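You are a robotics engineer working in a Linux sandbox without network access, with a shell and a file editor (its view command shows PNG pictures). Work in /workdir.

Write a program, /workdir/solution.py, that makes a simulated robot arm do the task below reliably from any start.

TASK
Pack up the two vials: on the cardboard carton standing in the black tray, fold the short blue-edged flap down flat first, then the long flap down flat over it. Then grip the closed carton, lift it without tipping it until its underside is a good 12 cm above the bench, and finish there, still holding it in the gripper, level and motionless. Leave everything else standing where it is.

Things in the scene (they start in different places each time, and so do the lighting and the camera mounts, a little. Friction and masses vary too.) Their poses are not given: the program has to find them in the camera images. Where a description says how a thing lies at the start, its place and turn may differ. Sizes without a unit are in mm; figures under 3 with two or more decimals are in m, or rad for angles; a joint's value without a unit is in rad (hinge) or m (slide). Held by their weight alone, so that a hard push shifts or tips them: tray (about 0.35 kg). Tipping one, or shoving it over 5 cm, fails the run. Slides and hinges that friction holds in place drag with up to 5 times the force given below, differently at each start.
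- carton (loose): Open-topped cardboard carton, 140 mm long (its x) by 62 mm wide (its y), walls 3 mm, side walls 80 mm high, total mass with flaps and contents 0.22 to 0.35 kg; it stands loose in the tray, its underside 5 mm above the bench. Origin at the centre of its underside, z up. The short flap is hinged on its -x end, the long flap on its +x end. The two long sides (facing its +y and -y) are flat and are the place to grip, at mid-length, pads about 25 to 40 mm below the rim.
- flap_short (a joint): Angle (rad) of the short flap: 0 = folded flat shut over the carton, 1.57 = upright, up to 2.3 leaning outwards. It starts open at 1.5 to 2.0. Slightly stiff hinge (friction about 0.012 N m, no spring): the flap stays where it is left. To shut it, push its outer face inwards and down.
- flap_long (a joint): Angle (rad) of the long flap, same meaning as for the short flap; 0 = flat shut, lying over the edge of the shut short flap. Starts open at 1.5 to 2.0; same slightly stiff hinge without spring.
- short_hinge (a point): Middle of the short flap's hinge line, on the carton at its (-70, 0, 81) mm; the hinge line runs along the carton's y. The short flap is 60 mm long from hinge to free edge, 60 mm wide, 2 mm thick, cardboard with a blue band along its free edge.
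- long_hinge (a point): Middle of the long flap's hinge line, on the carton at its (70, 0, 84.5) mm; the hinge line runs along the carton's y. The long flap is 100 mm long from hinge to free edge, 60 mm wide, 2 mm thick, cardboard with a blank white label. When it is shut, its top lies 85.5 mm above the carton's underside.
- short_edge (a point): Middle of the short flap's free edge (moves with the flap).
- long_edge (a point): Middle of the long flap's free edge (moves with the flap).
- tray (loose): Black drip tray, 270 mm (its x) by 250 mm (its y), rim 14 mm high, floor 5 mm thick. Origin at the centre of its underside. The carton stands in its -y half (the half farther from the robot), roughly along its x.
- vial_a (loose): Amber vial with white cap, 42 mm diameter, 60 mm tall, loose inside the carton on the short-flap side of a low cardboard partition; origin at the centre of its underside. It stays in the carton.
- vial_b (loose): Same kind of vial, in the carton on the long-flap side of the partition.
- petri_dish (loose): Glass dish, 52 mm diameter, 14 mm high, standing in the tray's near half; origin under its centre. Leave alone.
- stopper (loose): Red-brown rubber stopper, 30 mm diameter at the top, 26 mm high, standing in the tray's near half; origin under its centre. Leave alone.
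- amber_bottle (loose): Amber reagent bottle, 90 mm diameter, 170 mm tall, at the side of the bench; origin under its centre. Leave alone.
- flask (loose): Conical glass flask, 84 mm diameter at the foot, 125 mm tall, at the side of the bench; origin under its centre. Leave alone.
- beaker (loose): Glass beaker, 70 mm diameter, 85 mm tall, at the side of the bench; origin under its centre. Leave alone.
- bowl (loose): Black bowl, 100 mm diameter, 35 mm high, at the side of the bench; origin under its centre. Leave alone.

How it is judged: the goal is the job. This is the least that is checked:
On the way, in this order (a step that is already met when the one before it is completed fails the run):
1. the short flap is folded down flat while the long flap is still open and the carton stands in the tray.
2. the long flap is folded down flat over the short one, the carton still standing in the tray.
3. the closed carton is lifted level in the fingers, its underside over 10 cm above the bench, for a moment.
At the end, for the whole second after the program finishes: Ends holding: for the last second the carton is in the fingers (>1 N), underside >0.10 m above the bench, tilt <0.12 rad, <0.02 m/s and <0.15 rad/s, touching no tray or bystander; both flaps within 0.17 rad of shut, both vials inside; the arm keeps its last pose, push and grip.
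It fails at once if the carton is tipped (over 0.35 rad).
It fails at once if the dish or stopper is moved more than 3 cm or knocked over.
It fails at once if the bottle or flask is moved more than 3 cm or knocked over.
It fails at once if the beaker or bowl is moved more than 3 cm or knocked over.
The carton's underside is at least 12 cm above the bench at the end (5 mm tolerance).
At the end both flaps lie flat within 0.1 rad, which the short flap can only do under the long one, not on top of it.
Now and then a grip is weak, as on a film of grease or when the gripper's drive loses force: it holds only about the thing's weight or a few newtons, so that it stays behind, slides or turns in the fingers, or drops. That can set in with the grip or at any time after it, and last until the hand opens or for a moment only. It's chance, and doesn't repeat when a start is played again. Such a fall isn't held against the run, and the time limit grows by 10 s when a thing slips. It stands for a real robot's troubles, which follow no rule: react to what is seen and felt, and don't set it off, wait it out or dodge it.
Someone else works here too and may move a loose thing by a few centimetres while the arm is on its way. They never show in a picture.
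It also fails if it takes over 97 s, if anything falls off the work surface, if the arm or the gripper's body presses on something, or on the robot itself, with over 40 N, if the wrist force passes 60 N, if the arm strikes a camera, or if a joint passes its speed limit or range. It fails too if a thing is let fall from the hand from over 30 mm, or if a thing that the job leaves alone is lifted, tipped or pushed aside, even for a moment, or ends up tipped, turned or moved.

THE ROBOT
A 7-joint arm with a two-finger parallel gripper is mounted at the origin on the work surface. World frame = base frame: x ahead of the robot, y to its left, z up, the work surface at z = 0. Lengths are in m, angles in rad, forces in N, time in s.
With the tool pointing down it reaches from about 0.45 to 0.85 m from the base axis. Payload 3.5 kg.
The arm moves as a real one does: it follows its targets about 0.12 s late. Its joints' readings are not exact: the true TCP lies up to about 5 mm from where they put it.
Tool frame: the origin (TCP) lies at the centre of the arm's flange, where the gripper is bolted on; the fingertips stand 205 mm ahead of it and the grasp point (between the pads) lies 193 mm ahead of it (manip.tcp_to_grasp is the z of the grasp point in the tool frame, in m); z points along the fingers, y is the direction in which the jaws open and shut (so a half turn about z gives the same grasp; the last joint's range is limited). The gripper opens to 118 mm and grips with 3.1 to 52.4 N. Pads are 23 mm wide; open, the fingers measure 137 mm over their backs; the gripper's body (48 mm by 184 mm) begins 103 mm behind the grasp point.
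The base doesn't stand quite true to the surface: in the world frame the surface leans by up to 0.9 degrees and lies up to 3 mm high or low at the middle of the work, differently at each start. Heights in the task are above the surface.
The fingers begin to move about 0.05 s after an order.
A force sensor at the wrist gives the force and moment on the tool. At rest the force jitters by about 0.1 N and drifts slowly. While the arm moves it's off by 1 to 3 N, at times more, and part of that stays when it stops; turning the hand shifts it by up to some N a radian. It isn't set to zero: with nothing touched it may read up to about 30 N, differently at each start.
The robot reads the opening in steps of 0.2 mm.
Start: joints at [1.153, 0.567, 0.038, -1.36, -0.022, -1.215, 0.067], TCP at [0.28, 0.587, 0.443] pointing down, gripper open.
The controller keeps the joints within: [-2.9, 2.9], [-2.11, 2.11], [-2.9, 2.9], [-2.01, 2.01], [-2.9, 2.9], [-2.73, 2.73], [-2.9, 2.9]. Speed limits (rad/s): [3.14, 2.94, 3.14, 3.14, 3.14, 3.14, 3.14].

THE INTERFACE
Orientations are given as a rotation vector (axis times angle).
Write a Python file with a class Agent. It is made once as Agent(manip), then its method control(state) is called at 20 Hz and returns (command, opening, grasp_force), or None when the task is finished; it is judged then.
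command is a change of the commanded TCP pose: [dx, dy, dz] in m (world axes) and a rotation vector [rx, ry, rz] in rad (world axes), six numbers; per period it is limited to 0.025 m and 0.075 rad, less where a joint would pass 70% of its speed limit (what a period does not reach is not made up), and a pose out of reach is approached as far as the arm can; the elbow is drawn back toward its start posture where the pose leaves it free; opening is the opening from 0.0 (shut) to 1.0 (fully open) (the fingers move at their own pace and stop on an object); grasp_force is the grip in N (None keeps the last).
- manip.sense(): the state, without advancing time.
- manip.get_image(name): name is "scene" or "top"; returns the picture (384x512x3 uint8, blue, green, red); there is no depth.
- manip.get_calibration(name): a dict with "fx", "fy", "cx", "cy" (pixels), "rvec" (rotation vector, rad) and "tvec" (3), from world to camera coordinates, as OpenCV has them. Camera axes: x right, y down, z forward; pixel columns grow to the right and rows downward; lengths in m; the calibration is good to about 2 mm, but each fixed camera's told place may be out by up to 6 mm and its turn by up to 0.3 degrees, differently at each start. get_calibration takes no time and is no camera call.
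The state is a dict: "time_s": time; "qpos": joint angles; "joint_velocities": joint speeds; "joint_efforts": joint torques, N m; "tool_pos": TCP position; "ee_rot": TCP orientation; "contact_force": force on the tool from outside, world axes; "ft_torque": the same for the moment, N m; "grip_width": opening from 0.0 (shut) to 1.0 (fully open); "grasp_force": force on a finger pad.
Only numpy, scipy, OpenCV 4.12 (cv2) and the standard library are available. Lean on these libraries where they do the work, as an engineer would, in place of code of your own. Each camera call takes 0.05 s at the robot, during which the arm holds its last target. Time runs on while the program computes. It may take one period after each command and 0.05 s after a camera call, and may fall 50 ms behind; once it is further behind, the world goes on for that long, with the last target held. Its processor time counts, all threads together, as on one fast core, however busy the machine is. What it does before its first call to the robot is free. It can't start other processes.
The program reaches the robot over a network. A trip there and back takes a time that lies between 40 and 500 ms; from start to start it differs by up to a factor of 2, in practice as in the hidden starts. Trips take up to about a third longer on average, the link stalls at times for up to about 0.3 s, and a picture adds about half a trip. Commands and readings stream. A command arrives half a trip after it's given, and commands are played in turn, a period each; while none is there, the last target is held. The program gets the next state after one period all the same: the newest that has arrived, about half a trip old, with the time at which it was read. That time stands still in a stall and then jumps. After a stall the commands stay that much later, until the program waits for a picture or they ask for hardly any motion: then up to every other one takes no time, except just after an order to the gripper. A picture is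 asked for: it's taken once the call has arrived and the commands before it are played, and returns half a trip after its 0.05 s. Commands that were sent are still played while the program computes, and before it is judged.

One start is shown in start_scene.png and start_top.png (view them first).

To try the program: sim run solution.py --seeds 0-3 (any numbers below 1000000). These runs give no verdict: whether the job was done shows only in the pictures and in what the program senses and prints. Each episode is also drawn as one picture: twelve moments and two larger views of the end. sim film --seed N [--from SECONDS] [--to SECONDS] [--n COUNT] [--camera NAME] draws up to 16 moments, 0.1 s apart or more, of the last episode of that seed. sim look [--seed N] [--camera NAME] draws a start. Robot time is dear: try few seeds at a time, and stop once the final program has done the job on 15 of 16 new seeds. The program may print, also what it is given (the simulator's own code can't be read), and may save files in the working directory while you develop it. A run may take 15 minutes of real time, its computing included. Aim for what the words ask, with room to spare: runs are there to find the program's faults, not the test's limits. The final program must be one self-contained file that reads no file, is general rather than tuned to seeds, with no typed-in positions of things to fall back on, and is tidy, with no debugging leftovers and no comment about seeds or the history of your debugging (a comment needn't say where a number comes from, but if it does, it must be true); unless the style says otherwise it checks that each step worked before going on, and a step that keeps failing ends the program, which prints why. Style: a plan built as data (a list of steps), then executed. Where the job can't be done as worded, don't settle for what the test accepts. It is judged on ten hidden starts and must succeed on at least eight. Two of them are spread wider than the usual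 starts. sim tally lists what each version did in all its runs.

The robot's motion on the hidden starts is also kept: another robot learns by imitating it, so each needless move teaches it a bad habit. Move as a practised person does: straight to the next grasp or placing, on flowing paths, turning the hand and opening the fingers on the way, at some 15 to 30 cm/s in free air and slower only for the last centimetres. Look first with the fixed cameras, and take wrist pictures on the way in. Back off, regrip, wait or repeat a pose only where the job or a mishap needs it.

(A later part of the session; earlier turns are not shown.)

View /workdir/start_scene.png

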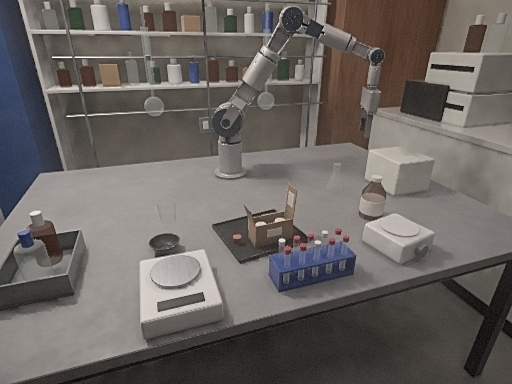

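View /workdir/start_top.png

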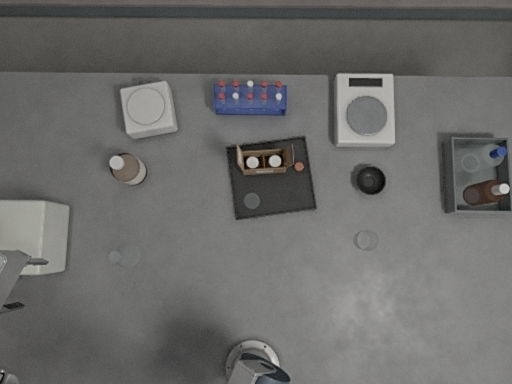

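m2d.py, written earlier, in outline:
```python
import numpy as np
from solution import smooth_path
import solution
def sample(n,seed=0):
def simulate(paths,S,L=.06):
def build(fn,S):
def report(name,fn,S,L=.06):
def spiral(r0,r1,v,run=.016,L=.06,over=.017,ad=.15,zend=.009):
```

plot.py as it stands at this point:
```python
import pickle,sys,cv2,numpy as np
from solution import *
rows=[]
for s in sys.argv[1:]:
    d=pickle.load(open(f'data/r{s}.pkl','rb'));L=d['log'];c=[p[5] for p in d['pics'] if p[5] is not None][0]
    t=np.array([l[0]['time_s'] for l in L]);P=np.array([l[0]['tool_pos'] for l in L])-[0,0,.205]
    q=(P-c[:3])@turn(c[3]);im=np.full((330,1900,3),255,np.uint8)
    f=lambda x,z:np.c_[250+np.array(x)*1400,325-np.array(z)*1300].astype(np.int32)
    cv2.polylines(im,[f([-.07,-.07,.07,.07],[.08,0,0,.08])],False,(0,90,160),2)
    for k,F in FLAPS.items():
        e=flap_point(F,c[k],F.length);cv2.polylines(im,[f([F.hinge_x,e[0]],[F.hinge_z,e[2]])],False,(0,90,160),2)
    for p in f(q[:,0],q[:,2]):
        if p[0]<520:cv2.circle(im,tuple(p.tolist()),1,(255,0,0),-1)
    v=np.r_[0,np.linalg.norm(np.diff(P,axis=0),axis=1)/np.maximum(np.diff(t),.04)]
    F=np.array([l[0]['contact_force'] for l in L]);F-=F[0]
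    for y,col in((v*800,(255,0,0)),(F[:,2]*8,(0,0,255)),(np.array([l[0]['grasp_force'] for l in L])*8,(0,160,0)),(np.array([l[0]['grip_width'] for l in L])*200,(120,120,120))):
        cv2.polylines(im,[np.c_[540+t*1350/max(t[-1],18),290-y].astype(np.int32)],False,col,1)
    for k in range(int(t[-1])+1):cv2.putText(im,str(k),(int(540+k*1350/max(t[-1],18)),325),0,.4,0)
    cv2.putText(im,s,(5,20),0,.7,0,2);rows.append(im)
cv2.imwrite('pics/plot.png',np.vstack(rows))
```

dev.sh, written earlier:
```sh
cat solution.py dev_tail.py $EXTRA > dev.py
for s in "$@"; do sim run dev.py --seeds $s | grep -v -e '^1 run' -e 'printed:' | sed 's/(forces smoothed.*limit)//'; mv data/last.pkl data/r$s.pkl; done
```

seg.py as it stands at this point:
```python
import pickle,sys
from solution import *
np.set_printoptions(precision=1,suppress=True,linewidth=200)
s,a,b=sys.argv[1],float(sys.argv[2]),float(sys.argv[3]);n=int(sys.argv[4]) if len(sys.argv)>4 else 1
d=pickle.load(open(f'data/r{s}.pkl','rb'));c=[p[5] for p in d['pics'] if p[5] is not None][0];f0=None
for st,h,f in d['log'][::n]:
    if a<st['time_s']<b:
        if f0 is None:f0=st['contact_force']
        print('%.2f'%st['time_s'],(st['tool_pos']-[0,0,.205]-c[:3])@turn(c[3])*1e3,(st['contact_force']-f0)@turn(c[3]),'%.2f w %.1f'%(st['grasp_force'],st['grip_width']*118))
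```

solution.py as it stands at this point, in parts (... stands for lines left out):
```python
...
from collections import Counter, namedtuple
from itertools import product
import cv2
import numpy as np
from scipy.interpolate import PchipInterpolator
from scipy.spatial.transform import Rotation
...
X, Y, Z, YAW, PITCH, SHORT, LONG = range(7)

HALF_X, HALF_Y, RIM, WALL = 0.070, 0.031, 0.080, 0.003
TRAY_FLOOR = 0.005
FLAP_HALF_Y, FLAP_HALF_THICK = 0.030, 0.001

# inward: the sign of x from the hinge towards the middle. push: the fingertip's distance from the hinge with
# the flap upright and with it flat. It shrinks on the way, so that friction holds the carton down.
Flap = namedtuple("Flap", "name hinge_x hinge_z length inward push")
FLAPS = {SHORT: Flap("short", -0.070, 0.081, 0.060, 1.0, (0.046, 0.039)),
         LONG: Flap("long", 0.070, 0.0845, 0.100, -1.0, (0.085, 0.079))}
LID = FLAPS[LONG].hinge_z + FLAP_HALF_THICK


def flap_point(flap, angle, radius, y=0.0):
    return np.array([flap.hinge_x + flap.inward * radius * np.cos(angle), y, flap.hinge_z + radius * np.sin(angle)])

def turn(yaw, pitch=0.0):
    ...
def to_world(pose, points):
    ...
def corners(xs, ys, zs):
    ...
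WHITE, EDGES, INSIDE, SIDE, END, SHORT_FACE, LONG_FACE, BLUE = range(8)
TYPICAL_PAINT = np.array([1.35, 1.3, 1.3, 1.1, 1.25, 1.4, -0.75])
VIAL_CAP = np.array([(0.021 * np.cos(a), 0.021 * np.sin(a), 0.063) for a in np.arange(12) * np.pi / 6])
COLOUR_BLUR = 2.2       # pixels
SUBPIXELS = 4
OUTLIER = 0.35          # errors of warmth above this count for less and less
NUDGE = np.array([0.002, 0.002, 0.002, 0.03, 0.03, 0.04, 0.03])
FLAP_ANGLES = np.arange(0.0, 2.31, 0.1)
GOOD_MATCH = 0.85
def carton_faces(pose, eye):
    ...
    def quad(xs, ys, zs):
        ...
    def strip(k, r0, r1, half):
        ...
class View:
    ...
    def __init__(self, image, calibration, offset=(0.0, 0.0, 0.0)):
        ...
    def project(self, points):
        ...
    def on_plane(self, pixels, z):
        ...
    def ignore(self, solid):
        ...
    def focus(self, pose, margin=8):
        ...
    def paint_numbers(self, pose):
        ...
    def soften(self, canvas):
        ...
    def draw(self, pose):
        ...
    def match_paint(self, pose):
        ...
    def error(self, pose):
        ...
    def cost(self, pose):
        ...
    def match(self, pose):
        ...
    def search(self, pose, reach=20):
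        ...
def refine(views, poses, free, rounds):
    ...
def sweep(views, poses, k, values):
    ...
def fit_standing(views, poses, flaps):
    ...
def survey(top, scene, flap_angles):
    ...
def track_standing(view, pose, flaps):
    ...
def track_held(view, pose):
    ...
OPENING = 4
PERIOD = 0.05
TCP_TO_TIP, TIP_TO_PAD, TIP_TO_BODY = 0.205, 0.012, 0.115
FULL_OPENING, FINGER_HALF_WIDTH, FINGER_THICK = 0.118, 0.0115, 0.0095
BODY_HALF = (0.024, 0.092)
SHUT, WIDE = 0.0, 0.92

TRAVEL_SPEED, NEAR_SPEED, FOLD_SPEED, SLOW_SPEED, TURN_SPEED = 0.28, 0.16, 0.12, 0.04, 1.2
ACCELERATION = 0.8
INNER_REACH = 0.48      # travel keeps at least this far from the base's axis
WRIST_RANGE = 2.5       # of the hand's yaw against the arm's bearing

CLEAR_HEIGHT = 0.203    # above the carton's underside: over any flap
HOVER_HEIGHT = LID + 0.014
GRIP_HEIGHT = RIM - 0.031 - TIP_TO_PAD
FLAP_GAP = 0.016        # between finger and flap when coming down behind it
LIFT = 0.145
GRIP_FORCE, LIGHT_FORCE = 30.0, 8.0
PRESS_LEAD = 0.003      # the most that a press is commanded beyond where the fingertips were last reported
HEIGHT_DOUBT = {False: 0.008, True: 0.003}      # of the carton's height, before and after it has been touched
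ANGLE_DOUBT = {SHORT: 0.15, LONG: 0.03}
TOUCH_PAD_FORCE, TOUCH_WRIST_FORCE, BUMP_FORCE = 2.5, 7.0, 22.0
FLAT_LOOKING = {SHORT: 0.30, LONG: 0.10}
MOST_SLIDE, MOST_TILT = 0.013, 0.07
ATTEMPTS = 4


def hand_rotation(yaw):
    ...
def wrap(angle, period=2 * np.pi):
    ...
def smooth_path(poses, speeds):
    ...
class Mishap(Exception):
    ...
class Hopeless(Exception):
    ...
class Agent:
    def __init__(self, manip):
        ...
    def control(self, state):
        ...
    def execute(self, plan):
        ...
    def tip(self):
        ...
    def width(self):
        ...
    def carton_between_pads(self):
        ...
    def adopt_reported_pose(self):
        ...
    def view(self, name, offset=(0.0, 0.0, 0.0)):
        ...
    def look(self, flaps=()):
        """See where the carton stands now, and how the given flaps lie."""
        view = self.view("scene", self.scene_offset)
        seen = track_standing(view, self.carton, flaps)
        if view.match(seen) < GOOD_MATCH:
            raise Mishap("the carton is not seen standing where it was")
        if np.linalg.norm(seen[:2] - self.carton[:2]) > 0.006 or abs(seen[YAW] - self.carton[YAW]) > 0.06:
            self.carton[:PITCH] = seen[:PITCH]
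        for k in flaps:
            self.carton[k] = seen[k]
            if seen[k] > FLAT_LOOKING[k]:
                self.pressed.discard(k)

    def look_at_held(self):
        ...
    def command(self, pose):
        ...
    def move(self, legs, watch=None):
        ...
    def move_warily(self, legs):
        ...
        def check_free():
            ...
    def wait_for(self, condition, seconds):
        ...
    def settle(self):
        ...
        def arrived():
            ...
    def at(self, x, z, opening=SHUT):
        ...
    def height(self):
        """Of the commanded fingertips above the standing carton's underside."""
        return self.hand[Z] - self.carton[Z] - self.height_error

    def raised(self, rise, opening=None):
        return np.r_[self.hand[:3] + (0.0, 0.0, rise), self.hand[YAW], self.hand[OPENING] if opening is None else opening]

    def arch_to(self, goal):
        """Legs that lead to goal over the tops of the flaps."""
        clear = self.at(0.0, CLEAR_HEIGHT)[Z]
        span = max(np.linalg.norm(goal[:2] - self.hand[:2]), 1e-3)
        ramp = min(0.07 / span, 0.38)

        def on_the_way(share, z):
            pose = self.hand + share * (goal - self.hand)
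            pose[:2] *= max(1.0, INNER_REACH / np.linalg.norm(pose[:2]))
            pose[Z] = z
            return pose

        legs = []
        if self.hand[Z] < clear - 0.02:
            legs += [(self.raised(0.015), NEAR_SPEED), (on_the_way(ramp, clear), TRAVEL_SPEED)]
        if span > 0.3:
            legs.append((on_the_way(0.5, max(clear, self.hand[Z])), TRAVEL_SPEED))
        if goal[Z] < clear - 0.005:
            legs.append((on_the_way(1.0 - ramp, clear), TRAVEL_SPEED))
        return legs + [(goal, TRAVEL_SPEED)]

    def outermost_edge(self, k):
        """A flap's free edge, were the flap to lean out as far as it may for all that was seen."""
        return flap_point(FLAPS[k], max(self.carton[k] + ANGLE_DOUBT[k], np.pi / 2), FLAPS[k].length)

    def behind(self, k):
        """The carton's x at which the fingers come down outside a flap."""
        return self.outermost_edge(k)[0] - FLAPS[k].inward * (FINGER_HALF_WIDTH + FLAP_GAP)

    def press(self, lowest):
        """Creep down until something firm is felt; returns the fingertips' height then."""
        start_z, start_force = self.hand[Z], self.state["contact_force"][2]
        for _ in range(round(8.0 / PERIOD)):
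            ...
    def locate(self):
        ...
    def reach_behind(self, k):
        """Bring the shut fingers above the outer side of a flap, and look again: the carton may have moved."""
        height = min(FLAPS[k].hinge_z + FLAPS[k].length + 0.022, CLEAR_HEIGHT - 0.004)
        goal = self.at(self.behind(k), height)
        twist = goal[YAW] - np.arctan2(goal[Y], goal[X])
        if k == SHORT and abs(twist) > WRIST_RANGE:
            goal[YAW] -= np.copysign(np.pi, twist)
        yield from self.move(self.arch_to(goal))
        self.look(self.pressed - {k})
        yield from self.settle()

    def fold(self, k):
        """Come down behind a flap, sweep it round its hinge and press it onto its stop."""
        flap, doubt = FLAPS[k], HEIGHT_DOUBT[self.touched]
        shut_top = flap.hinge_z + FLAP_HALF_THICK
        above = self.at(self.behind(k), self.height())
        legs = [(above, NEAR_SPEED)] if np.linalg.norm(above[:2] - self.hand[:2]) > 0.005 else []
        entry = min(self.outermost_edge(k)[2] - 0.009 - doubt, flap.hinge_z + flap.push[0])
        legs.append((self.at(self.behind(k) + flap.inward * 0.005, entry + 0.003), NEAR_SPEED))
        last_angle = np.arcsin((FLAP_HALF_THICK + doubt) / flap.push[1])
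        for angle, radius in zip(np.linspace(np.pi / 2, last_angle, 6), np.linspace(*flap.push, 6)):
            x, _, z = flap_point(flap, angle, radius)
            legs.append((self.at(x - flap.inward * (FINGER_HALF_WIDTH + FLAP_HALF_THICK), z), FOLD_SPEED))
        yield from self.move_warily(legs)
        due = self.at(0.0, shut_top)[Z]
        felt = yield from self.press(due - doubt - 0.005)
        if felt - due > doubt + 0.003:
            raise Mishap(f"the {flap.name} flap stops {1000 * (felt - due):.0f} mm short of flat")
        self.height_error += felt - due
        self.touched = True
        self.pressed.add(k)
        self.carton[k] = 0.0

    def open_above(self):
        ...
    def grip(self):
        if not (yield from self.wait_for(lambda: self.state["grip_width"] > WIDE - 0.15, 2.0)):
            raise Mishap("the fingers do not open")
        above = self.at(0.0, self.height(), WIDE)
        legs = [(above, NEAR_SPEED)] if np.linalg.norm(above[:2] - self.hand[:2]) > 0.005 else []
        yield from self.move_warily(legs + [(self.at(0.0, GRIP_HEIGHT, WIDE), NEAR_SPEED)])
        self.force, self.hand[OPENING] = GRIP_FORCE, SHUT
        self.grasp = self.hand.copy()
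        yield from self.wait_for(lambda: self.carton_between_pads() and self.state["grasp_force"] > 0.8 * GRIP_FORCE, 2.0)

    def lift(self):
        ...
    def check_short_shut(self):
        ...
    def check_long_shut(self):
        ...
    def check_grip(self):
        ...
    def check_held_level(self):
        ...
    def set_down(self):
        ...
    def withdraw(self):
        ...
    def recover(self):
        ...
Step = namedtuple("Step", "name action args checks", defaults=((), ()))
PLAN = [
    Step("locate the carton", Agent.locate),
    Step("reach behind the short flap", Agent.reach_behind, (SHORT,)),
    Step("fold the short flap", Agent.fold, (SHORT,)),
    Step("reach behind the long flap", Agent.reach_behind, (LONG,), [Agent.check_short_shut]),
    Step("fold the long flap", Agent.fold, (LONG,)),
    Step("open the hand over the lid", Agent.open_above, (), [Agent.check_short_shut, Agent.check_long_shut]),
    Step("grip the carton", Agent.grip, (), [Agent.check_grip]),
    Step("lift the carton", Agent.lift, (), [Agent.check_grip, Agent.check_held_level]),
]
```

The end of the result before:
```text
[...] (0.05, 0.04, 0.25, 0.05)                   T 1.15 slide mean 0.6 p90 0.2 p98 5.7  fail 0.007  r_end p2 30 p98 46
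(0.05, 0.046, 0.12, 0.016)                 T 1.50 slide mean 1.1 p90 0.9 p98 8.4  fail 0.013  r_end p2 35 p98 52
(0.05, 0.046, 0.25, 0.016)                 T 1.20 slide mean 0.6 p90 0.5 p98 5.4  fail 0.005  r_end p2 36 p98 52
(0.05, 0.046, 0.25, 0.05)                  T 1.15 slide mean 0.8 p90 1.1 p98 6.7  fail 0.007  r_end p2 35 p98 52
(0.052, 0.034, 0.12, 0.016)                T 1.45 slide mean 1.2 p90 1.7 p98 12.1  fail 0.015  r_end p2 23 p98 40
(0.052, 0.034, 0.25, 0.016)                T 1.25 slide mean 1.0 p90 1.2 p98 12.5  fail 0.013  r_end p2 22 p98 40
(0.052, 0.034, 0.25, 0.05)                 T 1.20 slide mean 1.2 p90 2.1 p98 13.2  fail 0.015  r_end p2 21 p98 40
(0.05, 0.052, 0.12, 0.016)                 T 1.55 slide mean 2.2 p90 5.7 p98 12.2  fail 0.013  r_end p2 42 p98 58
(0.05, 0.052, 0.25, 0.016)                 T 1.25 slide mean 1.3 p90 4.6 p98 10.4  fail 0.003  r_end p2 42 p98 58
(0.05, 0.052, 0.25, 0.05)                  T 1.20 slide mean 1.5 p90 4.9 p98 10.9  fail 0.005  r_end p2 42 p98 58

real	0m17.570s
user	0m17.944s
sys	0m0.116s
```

```bash
cd /workdir; cat > taus.py <<'E'
import pickle,sys,glob
from solution import *
for s in sys.argv[1:]:
    d=pickle.load(open(f'data/r{s}.pkl','rb'));c=[p[5] for p in d['pics'] if p[5] is not None][0]
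    q=np.array([(st['tool_pos']-[0,0,.205]-c[:3])@turn(c[3]) for st,_,_ in d['log']]);g=np.array([st['grasp_force'] for st,_,_ in d['log']])
    a=(q[:,0]<-.04)&(q[:,2]<.1)&(g>0)&(g<1.5);b=(q[:,0]>-.01)&(q[:,2]>.1)&(q[:,2]<.14)&(g>0)&(g<1.5);e=(q[:,0]<-.08)&(g>0)
    print(s,'edge N %.2f  end N %.2f -> tau %.3f | long tau %.3f'%(2*np.median(g[e]),2*np.median(g[a]),2*np.median(g[a])*.039,2*np.median(g[b])*.08))
E
python3 taus.py 1 2 3 4 5 6 7 8 9 11 14 18 2>/dev/null
cat > m2.py <<'E'
from m2d import *
S=sample(400);r=np.random.default_rng(1);S['mt']=r.uniform(.25,.4,400);S['tau']=r.uniform(.035,.06,400);S['mu']=r.uniform(.6,1.2,400)
report('current',spiral(.046,.039,.12),S)
for r0,r1 in((.046,.039),(.05,.04),(.05,.046),(.05,.052)):
    for v,run,over in((.12,.016,.012),(.25,.016,.012),(.25,.05,.012),(.3,.05,.012),(.25,.03,.009)):
        report(str((r0,r1,v,run,over)),spiral(r0,r1,v,run,over=over),S)
E
python3 m2.py
```

```text
1 edge N 0.35  end N 0.23 -> tau 0.009 | long tau 0.054
2 edge N 0.91  end N 1.77 -> tau 0.069 | long tau 0.047
3 edge N 0.67  end N 1.04 -> tau 0.041 | long tau 0.041
4 edge N 0.54  end N 0.56 -> tau 0.022 | long tau 0.016
5 edge N 1.05  end N 1.60 -> tau 0.062 | long tau 0.027
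6 edge N 0.95  end N 1.52 -> tau 0.059 | long tau 0.026
7 edge N 1.18  end N 1.60 -> tau 0.062 | long tau 0.051
8 edge N 0.35  end N 0.33 -> tau 0.013 | long tau 0.037
9 edge N 0.84  end N 1.78 -> tau 0.069 | long tau 0.022
11 edge N 0.46  end N 0.44 -> tau 0.017 | long tau 0.033
14 edge N 0.54  end N 0.44 -> tau 0.017 | long tau 0.025
18 edge N 0.43  end N 0.27 -> tau 0.011 | long tau 0.048
current                                    T 1.45 slide mean 9.2 p90 41.0 p98 49.5  fail 0.188  r_end p2 -15 p98 42
(0.046, 0.039, 0.12, 0.016, 0.012)         T 1.40 slide mean 5.0 p90 21.9 p98 49.4  fail 0.102  r_end p2 -15 p98 44
(0.046, 0.039, 0.25, 0.016, 0.012)         T 1.20 slide mean 2.4 p90 4.1 p98 36.5  fail 0.043  r_end p2 -0 p98 44
(0.046, 0.039, 0.25, 0.05, 0.012)          T 1.15 slide mean 2.3 p90 3.5 p98 36.0  fail 0.043  r_end p2 0 p98 44
(0.046, 0.039, 0.3, 0.05, 0.012)           T 1.15 slide mean 2.3 p90 3.5 p98 36.0  fail 0.043  r_end p2 0 p98 44
(0.046, 0.039, 0.25, 0.03, 0.009)          T 1.15 slide mean 2.1 p90 3.4 p98 35.6  fail 0.040  r_end p2 0 p98 45
(0.05, 0.04, 0.12, 0.016, 0.012)           T 1.45 slide mean 6.2 p90 31.1 p98 51.1  fail 0.113  r_end p2 -15 p98 45
(0.05, 0.04, 0.25, 0.016, 0.012)           T 1.20 slide mean 3.2 p90 7.2 p98 43.8  fail 0.050  r_end p2 -2 p98 45
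(0.05, 0.04, 0.25, 0.05, 0.012)            T 1.15 slide mean 3.8 p90 11.3 p98 43.9  fail 0.058  r_end p2 -0 p98 45
(0.05, 0.04, 0.3, 0.05, 0.012)             T 1.15 slide mean 3.8 p90 11.3 p98 43.9  fail 0.058  r_end p2 -0 p98 45
(0.05, 0.04, 0.25, 0.03, 0.009)            T 1.20 slide mean 2.1 p90 3.1 p98 36.8  fail 0.040  r_end p2 -0 p98 46
(0.05, 0.046, 0.12, 0.016, 0.012)          T 1.50 slide mean 6.9 p90 27.4 p98 56.7  fail 0.100  r_end p2 -15 p98 49
(0.05, 0.046, 0.25, 0.016, 0.012)          T 1.20 slide mean 3.1 p90 6.2 p98 42.5  fail 0.035  r_end p2 0 p98 49
(0.05, 0.046, 0.25, 0.05, 0.012)           T 1.15 slide mean 3.6 p90 7.7 p98 46.7  fail 0.040  r_end p2 0 p98 49
(0.05, 0.046, 0.3, 0.05, 0.012)            T 1.15 slide mean 3.6 p90 7.7 p98 46.7  fail 0.040  r_end p2 0 p98 49
(0.05, 0.046, 0.25, 0.03, 0.009)           T 1.20 slide mean 2.0 p90 3.5 p98 36.6  fail 0.028  r_end p2 2 p98 51
(0.05, 0.052, 0.12, 0.016, 0.012)          T 1.55 slide mean 9.2 p90 43.6 p98 63.0  fail 0.105  r_end p2 -15 p98 54
(0.05, 0.052, 0.25, 0.016, 0.012)          T 1.25 slide mean 4.4 p90 10.6 p98 41.0  fail 0.022  r_end p2 1 p98 54
(0.05, 0.052, 0.25, 0.05, 0.012)           T 1.20 slide mean 4.8 p90 12.2 p98 51.9  fail 0.028  r_end p2 1 p98 54
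(0.05, 0.052, 0.3, 0.05, 0.012)            T 1.20 slide mean 4.8 p90 12.1 p98 50.0  fail 0.028  r_end p2 1 p98 54
(0.05, 0.052, 0.25, 0.03, 0.009)           T 1.20 slide mean 3.3 p90 7.5 p98 19.6  fail 0.015  r_end p2 27 p98 55
```

```bash
cd /workdir; cat > opt.py <<'E'
import os;os.environ['OMP_NUM_THREADS']='1'
from m2d import *
import multiprocessing as mp
def mk(n,seed):
    S=sample(n,seed);r=np.random.default_rng(seed+1);S['mt']=r.uniform(.25,.4,n);S['tau']=r.uniform(.04,.06,n);S['mu']=r.uniform(.6,1.2,n);S['ex']*=1.1;S['ez']*=1.1;return S
def path(p,v=.25,L=.06):
    run,gap,over=p[:3]*1e-3;R=p[3:]*1e-3
    def fn(a):
        b=max(a+.1,np.pi/2);ex,ez=L*np.cos(b),L*np.sin(b)
        pts=[(ex-run,L+.022),(ex-gap,ez-over)]+[(r*np.cos(t)-.001,r*np.sin(t)) for t,r in zip(np.linspace(np.pi/2,np.arcsin(.009/R[-1]),5),R)]
        return pts,[v]*6
    return fn
def score(a):
    p,seed=a;S=mk(400,seed);xc,th,px=simulate(build(path(p),S),S)
    return np.mean(abs(xc))*1e3+100*np.mean((th>.7)|(px<.018))
if __name__=='__main__':
    mu=np.array([32,12,8,50,48,46,46,46.]);sd=np.array([8,3,2,3,4,4,4,4.]);r=np.random.default_rng(0)
    lo=np.array([20,11,7,40,30,30,30,30]);hi=np.array([45,25,16,54,60,60,58,54])
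    with mp.Pool(4) as pool:
        for it in range(10):
            Xs=np.clip(mu+sd*r.normal(size=(32,8)),lo,hi);Xs[0]=mu;f=np.array(pool.map(score,[(x,it) for x in Xs]))
            e=Xs[np.argsort(f)[:8]];print(it,mu.round(1),f[0].round(2),f.min().round(2),flush=True);mu=e.mean(0);sd=.6*sd+.4*e.std(0)
    S=mk(1000,99);report('current',spiral(.046,.039,.12),S);report(str(mu.round(1)),path(mu),S)
E
time python3 opt.py
```

```text
0 [32. 12.  8. 50. 48. 46. 46. 46.] 7.55 7.55
1 [32.1 13.   8.1 49.8 47.9 46.2 45.7 46.1] 9.25 7.97
2 [34.8 13.3  7.9 49.6 48.3 46.  45.2 42.9] 8.15 7.83
3 [35.7 12.7  8.1 49.4 47.5 46.3 43.8 41.4] 6.02 5.32
4 [34.9 12.3  7.9 49.4 47.9 46.1 43.1 41.5] 7.29 6.04
5 [35.  12.4  7.8 49.4 48.3 46.7 43.4 41.4] 4.97 4.83
6 [36.8 12.   7.6 48.9 48.4 47.  43.8 42. ] 5.12 5.12
7 [36.6 11.9  7.5 48.9 47.8 46.8 44.8 41.5] 4.37 4.37
8 [35.7 11.9  7.4 48.7 47.8 47.  44.  42. ] 4.61 4.36
9 [38.5 12.2  7.4 48.6 47.7 46.7 43.6 41.7] 7.91 7.25
current                                    T 1.45 slide mean 8.1 p90 37.8 p98 52.1  fail 0.147  r_end p2 -15 p98 41
[41.8 12.4  7.2 48.8 47.5 46.9 43.8 40.9]  T 1.15 slide mean 1.9 p90 3.1 p98 34.9  fail 0.031  r_end p2 1 p98 45

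real	1m30.256s
user	5m19.200s
sys	0m0.161s
```

```bash
cd /workdir; python3 - <<'E'
s=open('solution.py').read()
def rep(a,b):
    global s
    assert s.count(a)==1,a
    s=s.replace(a,b)
rep('''# the flap upright and with it flat. It shrinks on the way, so that friction holds the carton down.
Flap = namedtuple("Flap", "name hinge_x hinge_z length inward push")
FLAPS = {SHORT: Flap("short", -0.070, 0.081, 0.060, 1.0, (0.046, 0.039)),
         LONG: Flap("long", 0.070, 0.0845, 0.100, -1.0, (0.085, 0.079))}''',
'''# the flap upright and with it flat. A stiff hinge can slide the carton instead of turning, so the push is
# brisk, near the free edge, and spirals inwards, which makes the finger's friction hold the carton down.
# run_up: the gap between finger and flap at the start. overlap: how far below the free edge the fingertip arrives.
Flap = namedtuple("Flap", "name hinge_x hinge_z length inward push run_up overlap")
FLAPS = {SHORT: Flap("short", -0.070, 0.081, 0.060, 1.0, (0.049, 0.042), 0.032, 0.008),
         LONG: Flap("long", 0.070, 0.0845, 0.100, -1.0, (0.086, 0.079), 0.022, 0.010)}''')
rep("FLAP_GAP = 0.016        # between finger and flap when coming down behind it","FLAP_GAP = 0.013        # between finger and flap as the fingertip dips below the free edge")
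rep("0.28, 0.16, 0.12, 0.04, 1.2","0.28, 0.16, 0.24, 0.04, 1.2")
rep("SHORT: 0.15, LONG: 0.03","SHORT: 0.10, LONG: 0.03")
rep('''    def behind(self, k):
        """The carton's x at which the fingers come down outside a flap."""
        return self.outermost_edge(k)[0] - FLAPS[k].inward * (FINGER_HALF_WIDTH + FLAP_GAP)''',
'''    def behind(self, k, gap):
        """The carton's x at which the fingers stand outside a flap, with the given gap."""
        return self.outermost_edge(k)[0] - FLAPS[k].inward * (FINGER_HALF_WIDTH + gap)''')
rep("goal = self.at(self.behind(k), height)","goal = self.at(self.behind(k, FLAPS[k].run_up), height)")
rep('''        above = self.at(self.behind(k), self.height())
        legs = [(above, NEAR_SPEED)] if np.linalg.norm(above[:2] - self.hand[:2]) > 0.005 else []
        entry = min(self.outermost_edge(k)[2] - 0.009 - doubt, flap.hinge_z + flap.push[0])
        legs.append((self.at(self.behind(k) + flap.inward * 0.005, entry + 0.003), NEAR_SPEED))
''','''        legs = self.shift_to(self.at(self.behind(k, flap.run_up), self.height()))
        legs.append((self.at(self.behind(k, FLAP_GAP), self.outermost_edge(k)[2] - flap.overlap), FOLD_SPEED))
''')
rep('''        above = self.at(0.0, self.height(), WIDE)
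        legs = [(above, NEAR_SPEED)] if np.linalg.norm(above[:2] - self.hand[:2]) > 0.005 else []
''','''        legs = self.shift_to(self.at(0.0, self.height(), WIDE))
''')
rep('''    def arch_to(self''','''    def shift_to(self, pose):
        """The leg that follows a carton that has moved; none if it hasn't."""
        return [(pose, NEAR_SPEED)] if np.linalg.norm(pose[:2] - self.hand[:2]) > 0.008 else []

    def arch_to(self''')
open('solution.py','w').write(s)
E
cat > chk.py <<'E'
import pickle,sys
from solution import *
np.set_printoptions(precision=3,suppress=True,linewidth=200)
T=[];D=[]
for s in (1,3,4,7,9,8,2,5,6,11,14,18):
    d=pickle.load(open(f'data/r{s}.pkl','rb'))
    n,im,cal,st,hand,c,off,he=d['pics'][-2]
    class M:
        get_image=lambda s,n:im
        get_calibration=lambda s,n:cal
        sense=lambda s:st
    a=Agent(M());a.hand=hand;a.height_error=he;v=a.view('scene',off)
    p=track_standing(v,c,(SHORT,LONG));q=p.copy();q[5:]=0;q=refine([v],[q],(X,Y,YAW),6)[0];r=refine([v],[q],(X,Y,YAW,PITCH),6)[0]
    print(s,(p-c)[[0,1,3,5,6]],(q-c)[[0,1,3]],r[PITCH],v.paint)
    if len(T)<6:
        h,w=v.seen.shape;o=cv2.resize(im[v.origin[1]:v.origin[1]+h,v.origin[0]:v.origin[0]+w],None,fx=4,fy=4,interpolation=cv2.INTER_CUBIC)
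        L=v.paint_numbers(q);o2=o.copy();o2[(L!=np.roll(L,1,0))|(L!=np.roll(L,1,1))]=(0,255,0)
        g=lambda x:cv2.resize(cv2.applyColorMap(np.clip(x*100+60,0,255).astype(np.uint8),cv2.COLORMAP_JET),None,fx=4,fy=4,interpolation=0)
        row=np.hstack([o,o2,g(v.seen/v.level*v.weight),g(v.draw(q)*v.weight)])[-230:];T.append(np.pad(row,((0,0),(0,1700-row.shape[1]),(0,0))))
    D.append(cv2.absdiff(d['pics'][1][1],im)[140:320,100:460]*2)
cv2.imwrite('pics/chk.png',np.vstack(T));cv2.imwrite('pics/diff.png',np.vstack([np.hstack(D[i:i+4]) for i in(0,4,8)]))
E
python3 chk.py
```

View /workdir/pics/chk.png

View /workdir/pics/diff.png

```text
1 [-0.004  0.     0.053  0.048 -0.051] [-0.004 -0.     0.042] -0.027779762655110878 [ 1.445  1.361  0.942  1.03   1.813  1.544 -0.746]
3 [ 0.002  0.002  0.035 -0.028 -0.074] [0.002 0.002 0.039] -0.015301143204248753 [ 1.405  1.323  1.23   0.826  1.262  1.294 -0.738]
4 [ 0.    -0.     0.072  0.013  0.014] [-0.     0.     0.061] 0.011026734978693959 [ 1.366  1.308  0.956  1.314  2.12   1.958 -0.729]
7 [ 0.002  0.001 -0.005 -0.026 -0.106] [ 0.002  0.    -0.007] -0.04690305151111632 [ 1.43   1.333  1.05   0.788  1.24   1.283 -0.734]
9 [-0.006  0.004  0.049  0.004  0.003] [-0.006  0.004  0.048] -0.008692054541747575 [ 1.351  1.312  1.047  1.044  1.712  1.651 -0.752]
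8 [-0.004  0.002  0.007 -0.044 -0.007] [-0.004  0.002  0.007] -0.009250006976916946 [ 1.376  1.305  1.04   1.536  1.855  1.604 -0.741]
2 [-0.001  0.    -0.005 -0.032 -0.024] [-0.     0.    -0.004] -0.02798162322726909 [ 1.413  1.328  0.989  0.908  1.573  1.731 -0.744]
5 [-0.     0.     0.006  0.001 -0.017] [0.    0.    0.003] -0.017276891149745663 [ 1.419  1.339  1.031  1.059  1.698  1.838 -0.748]
6 [-0.001  0.004 -0.026 -0.008 -0.011] [-0.001  0.004 -0.028] -0.03695404544265911 [ 1.397  1.339  1.027  0.926  1.895  1.554 -0.747]
11 [-0.001 -0.     0.012 -0.006 -0.009] [-0.001 -0.     0.007] 0.005732531633180729 [ 1.353  1.303  1.061  1.254  1.779  1.712 -0.73 ]
14 [ 0.002 -0.003  0.023 -0.004 -0.002] [ 0.002 -0.003  0.016] 0.006651788505976731 [ 1.346  1.3    0.783  1.048  1.182  0.98  -0.751]
18 [-0.    -0.002  0.028  0.001  0.005] [-0.    -0.001  0.015] -0.02293706751502694 [ 1.388  1.304  0.741  1.097  1.824  1.545 -0.748]
```

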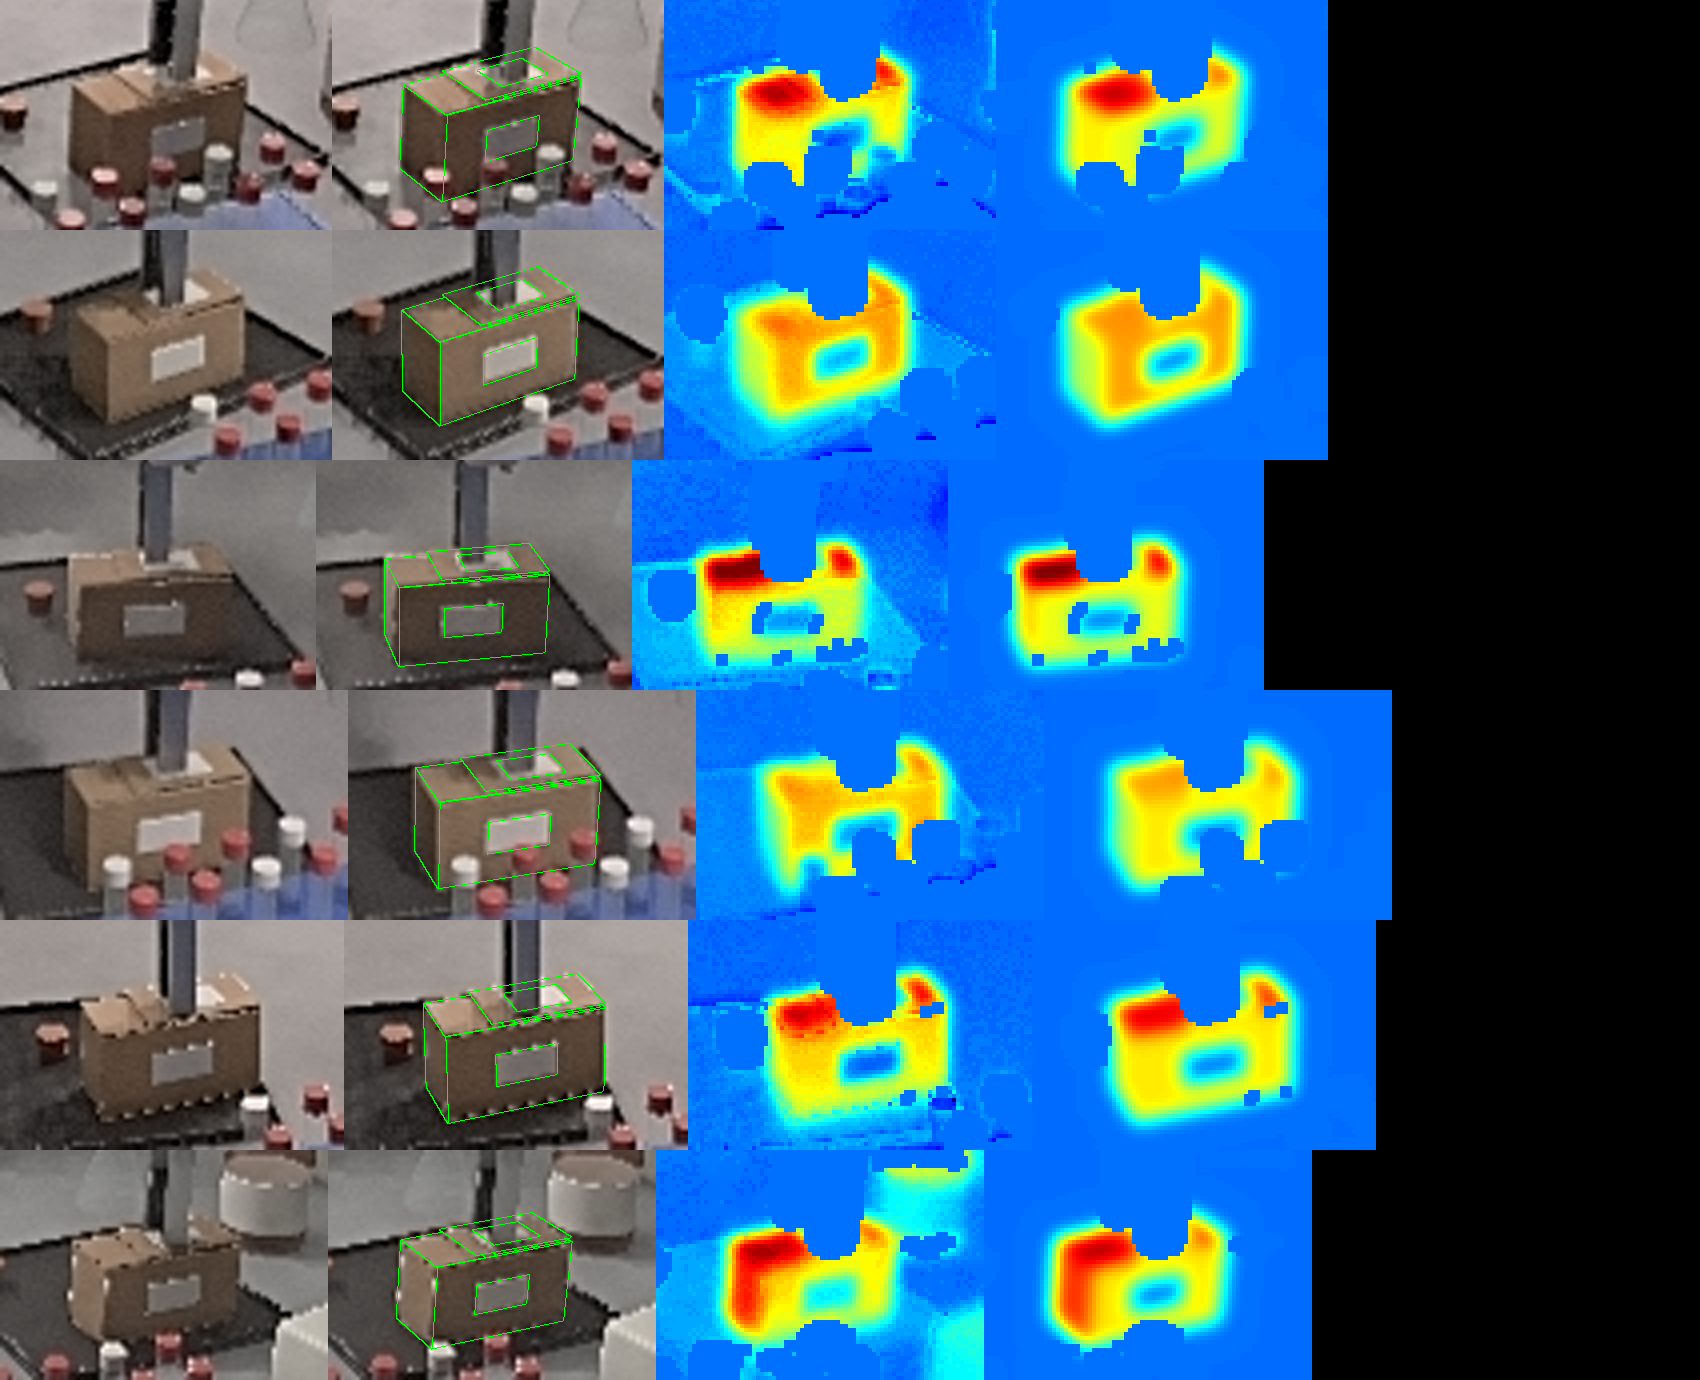

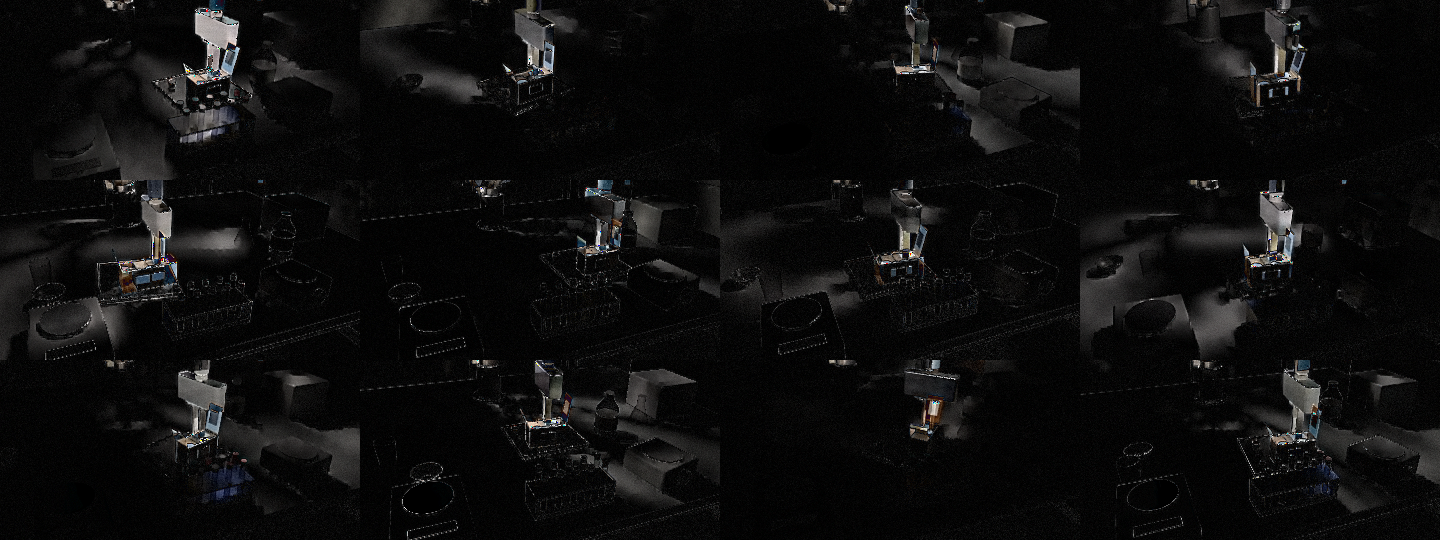

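```bash
cd /workdir; sed -i 's/abs(seen\[YAW\] - self.carton\[YAW\]) > 0.06/abs(seen[YAW] - self.carton[YAW]) > 0.08/' solution.py; bash dev.sh 9 2 7 10 12 13 19 20 | grep -v drawn; python3 plot.py 9 7 19 20
```

View /workdir/pics/plot.png

```text
seed 9: ran (15.87 s, 0.31 s of it while the program computed)
  peaks : {'wrist_N': 15.43, 'joint_speed': 0.23}
      carton [ 0.636 -0.101  0.005  1.527  0.     1.825  1.632] [ 0.007 -0.     0.   ]
      look d [ 0.4 -0.1] yaw 0.001 [1.825 1.632] m 0.96
      t 7.4 height err -2.2
      look d [1. 7.] yaw 0.002 [0.036 1.632] m 0.97
      t 11.1 height err -2.7
      look d [-7.   1.2] yaw 0.003 [ 0.011 -0.009] m 0.98
      held d [ 0.   2.5 -1.7] [-0.01   0.011 -0.021] m 0.99
    Holding the carton 148 mm above the bench, tilted -0.01 rad, its long flap at -0.02 rad.
seed 2: ran (16.47 s, 0.14 s of it while the program computed)
  peaks : {'wrist_N': 13.1, 'joint_speed': 0.22}
      carton [ 0.661 -0.011  0.005  1.475  0.     2.004  1.828] [ 0.007 -0.002  0.   ]
      look d [ 0.7 -0.2] yaw 0.007 [2.004 1.828] m 0.95
      t 7.5 height err -1.5
      look d [ 1.8 10.8] yaw 0.026 [0.027 1.828] m 0.95
      t 11.5 height err -1.1
      look d [-1.   0.4] yaw 0.006 [-0.023 -0.014] m 0.96
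      held d [ 0.   6.4 -2.5] [-0.024 -0.023 -0.015] m 0.99
    Holding the carton 148 mm above the bench, tilted -0.02 rad, its long flap at -0.01 rad.
seed 7: ran (15.28 s, 0.17 s of it while the program computed)
  peaks : {'wrist_N': 13.66, 'joint_speed': 0.21}
      carton [0.673 0.039 0.005 1.482 0.    1.722 1.856] [ 0.01  -0.007  0.   ]
      look d [ 0.1 -0.1] yaw -0.012 [1.722 1.856] m 0.95
      t 6.3 height err 1.7
      look d [-0.1  0.5] yaw -0.013 [-0.002  1.856] m 0.95
      t 10.1 height err 2.2
      look d [0.3 1.5] yaw -0.014 [-0.012 -0.093] m 0.94
      held d [0.  4.6 2.3] [-0.036 -0.012 -0.12 ] m 0.98
    Holding the carton 152 mm above the bench, tilted -0.04 rad, its long flap at -0.12 rad.
seed 10: ran (16.72 s, 0.33 s of it while the program computed)
  peaks : {'wrist_N': 16.8, 'joint_speed': 0.23}
      carton [ 0.646 -0.104  0.005  1.481  0.     1.878  1.649] [ 0.    -0.003  0.   ]
      look d [ 0.4 -0.1] yaw -0.008 [1.878 1.649] m 0.96
      t 7.8 height err -1.4
      look d [3.7 9. ] yaw 0.015 [0.01  1.649] m 0.96
      t 11.7 height err -1.4
      look d [-5.8  1. ] yaw 0.045 [0.017 0.001] m 0.98
      held d [0.  2.4 0.1] [-0.015  0.017 -0.037] m 0.99
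    Holding the carton 150 mm above the bench, tilted -0.01 rad, its long flap at -0.04 rad.
seed 12: ran (15.49 s, 0.13 s of it while the program computed)
  peaks : {'wrist_N': 16.29, 'joint_speed': 0.2}
      carton [0.622 0.091 0.005 1.282 0.    1.808 1.594] [-0.006  0.004  0.   ]
      look d [0.5 0.3] yaw -0.008 [1.808 1.594] m 0.98
      t 6.7 height err 0.9
      look d [2.4 4.2] yaw 0.008 [0.031 1.594] m 0.98
      t 10.5 height err 0.5
      look d [4.5 2.6] yaw 0.017 [ 0.017 -0.02 ] m 0.99
      held d [ 0.   7.2 -5. ] [-0.021  0.017 -0.005] m 0.98
    Holding the carton 145 mm above the bench, tilted -0.02 rad, its long flap at -0.01 rad.
seed 13: ran (15.5 s, 0.2 s of it while the program computed)
  peaks : {'wrist_N': 13.94, 'joint_speed': 0.21}
      carton [0.648 0.052 0.005 1.418 0.    1.9   1.785] [0.004 0.002 0.   ]
      look d [ 0.5 -0.6] yaw -0.017 [1.9   1.785] m 0.98
      t 7.0 height err -1.8
      look d [ 0.9 -1. ] yaw -0.012 [0.007 1.785] m 0.98
      t 10.7 height err -1.8
      look d [-0.7 -0.3] yaw 0.014 [-0.077 -0.028] m 0.98
      held d [ 0.   3.3 -1.3] [-0.023 -0.077 -0.041] m 0.99
    Holding the carton 149 mm above the bench, tilted -0.02 rad, its long flap at -0.04 rad.
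seed 19: ran (15.5 s, 0.3 s of it while the program computed)
  peaks : {'wrist_N': 19.18, 'joint_speed': 0.2}
      carton [0.571 0.06  0.005 0.917 0.    1.915 1.778] [ 0.011 -0.001  0.   ]
      look d [ 0.8 -0.4] yaw -0.024 [1.915 1.778] m 0.97
      t 6.8 height err -0.1
      look d [-0.   1.9] yaw -0.032 [-0.006  1.778] m 0.98
      t 10.6 height err 0.2
      look d [-0.6  1.4] yaw 0.016 [ 0.009 -0.03 ] m 0.99
      held d [0.  3.9 2. ] [-0.018  0.009 -0.034] m 0.97
    Holding the carton 152 mm above the bench, tilted -0.02 rad, its long flap at -0.03 rad.
seed 20: ran (15.37 s, 0.26 s of it while the program computed)
  peaks : {'wrist_N': 13.92, 'joint_speed': 0.26}
      carton [ 0.585 -0.073  0.005  1.856  0.     1.854  1.889] [ 0.001 -0.002  0.   ]
      look d [0.1 0.2] yaw 0.010 [1.854 1.889] m 0.98
      t 6.7 height err 1.7
      look d [1.2 0.3] yaw 0.018 [0.041 1.889] m 0.98
      t 10.7 height err 0.9
      look d [1.5 0.6] yaw -0.020 [0.014 0.016] m 0.99
      held d [0.  2.3 0.6] [0.001 0.014 0.017] m 0.99
    Holding the carton 151 mm above the bench, tilted 0.00 rad, its long flap at 0.02 rad.
```

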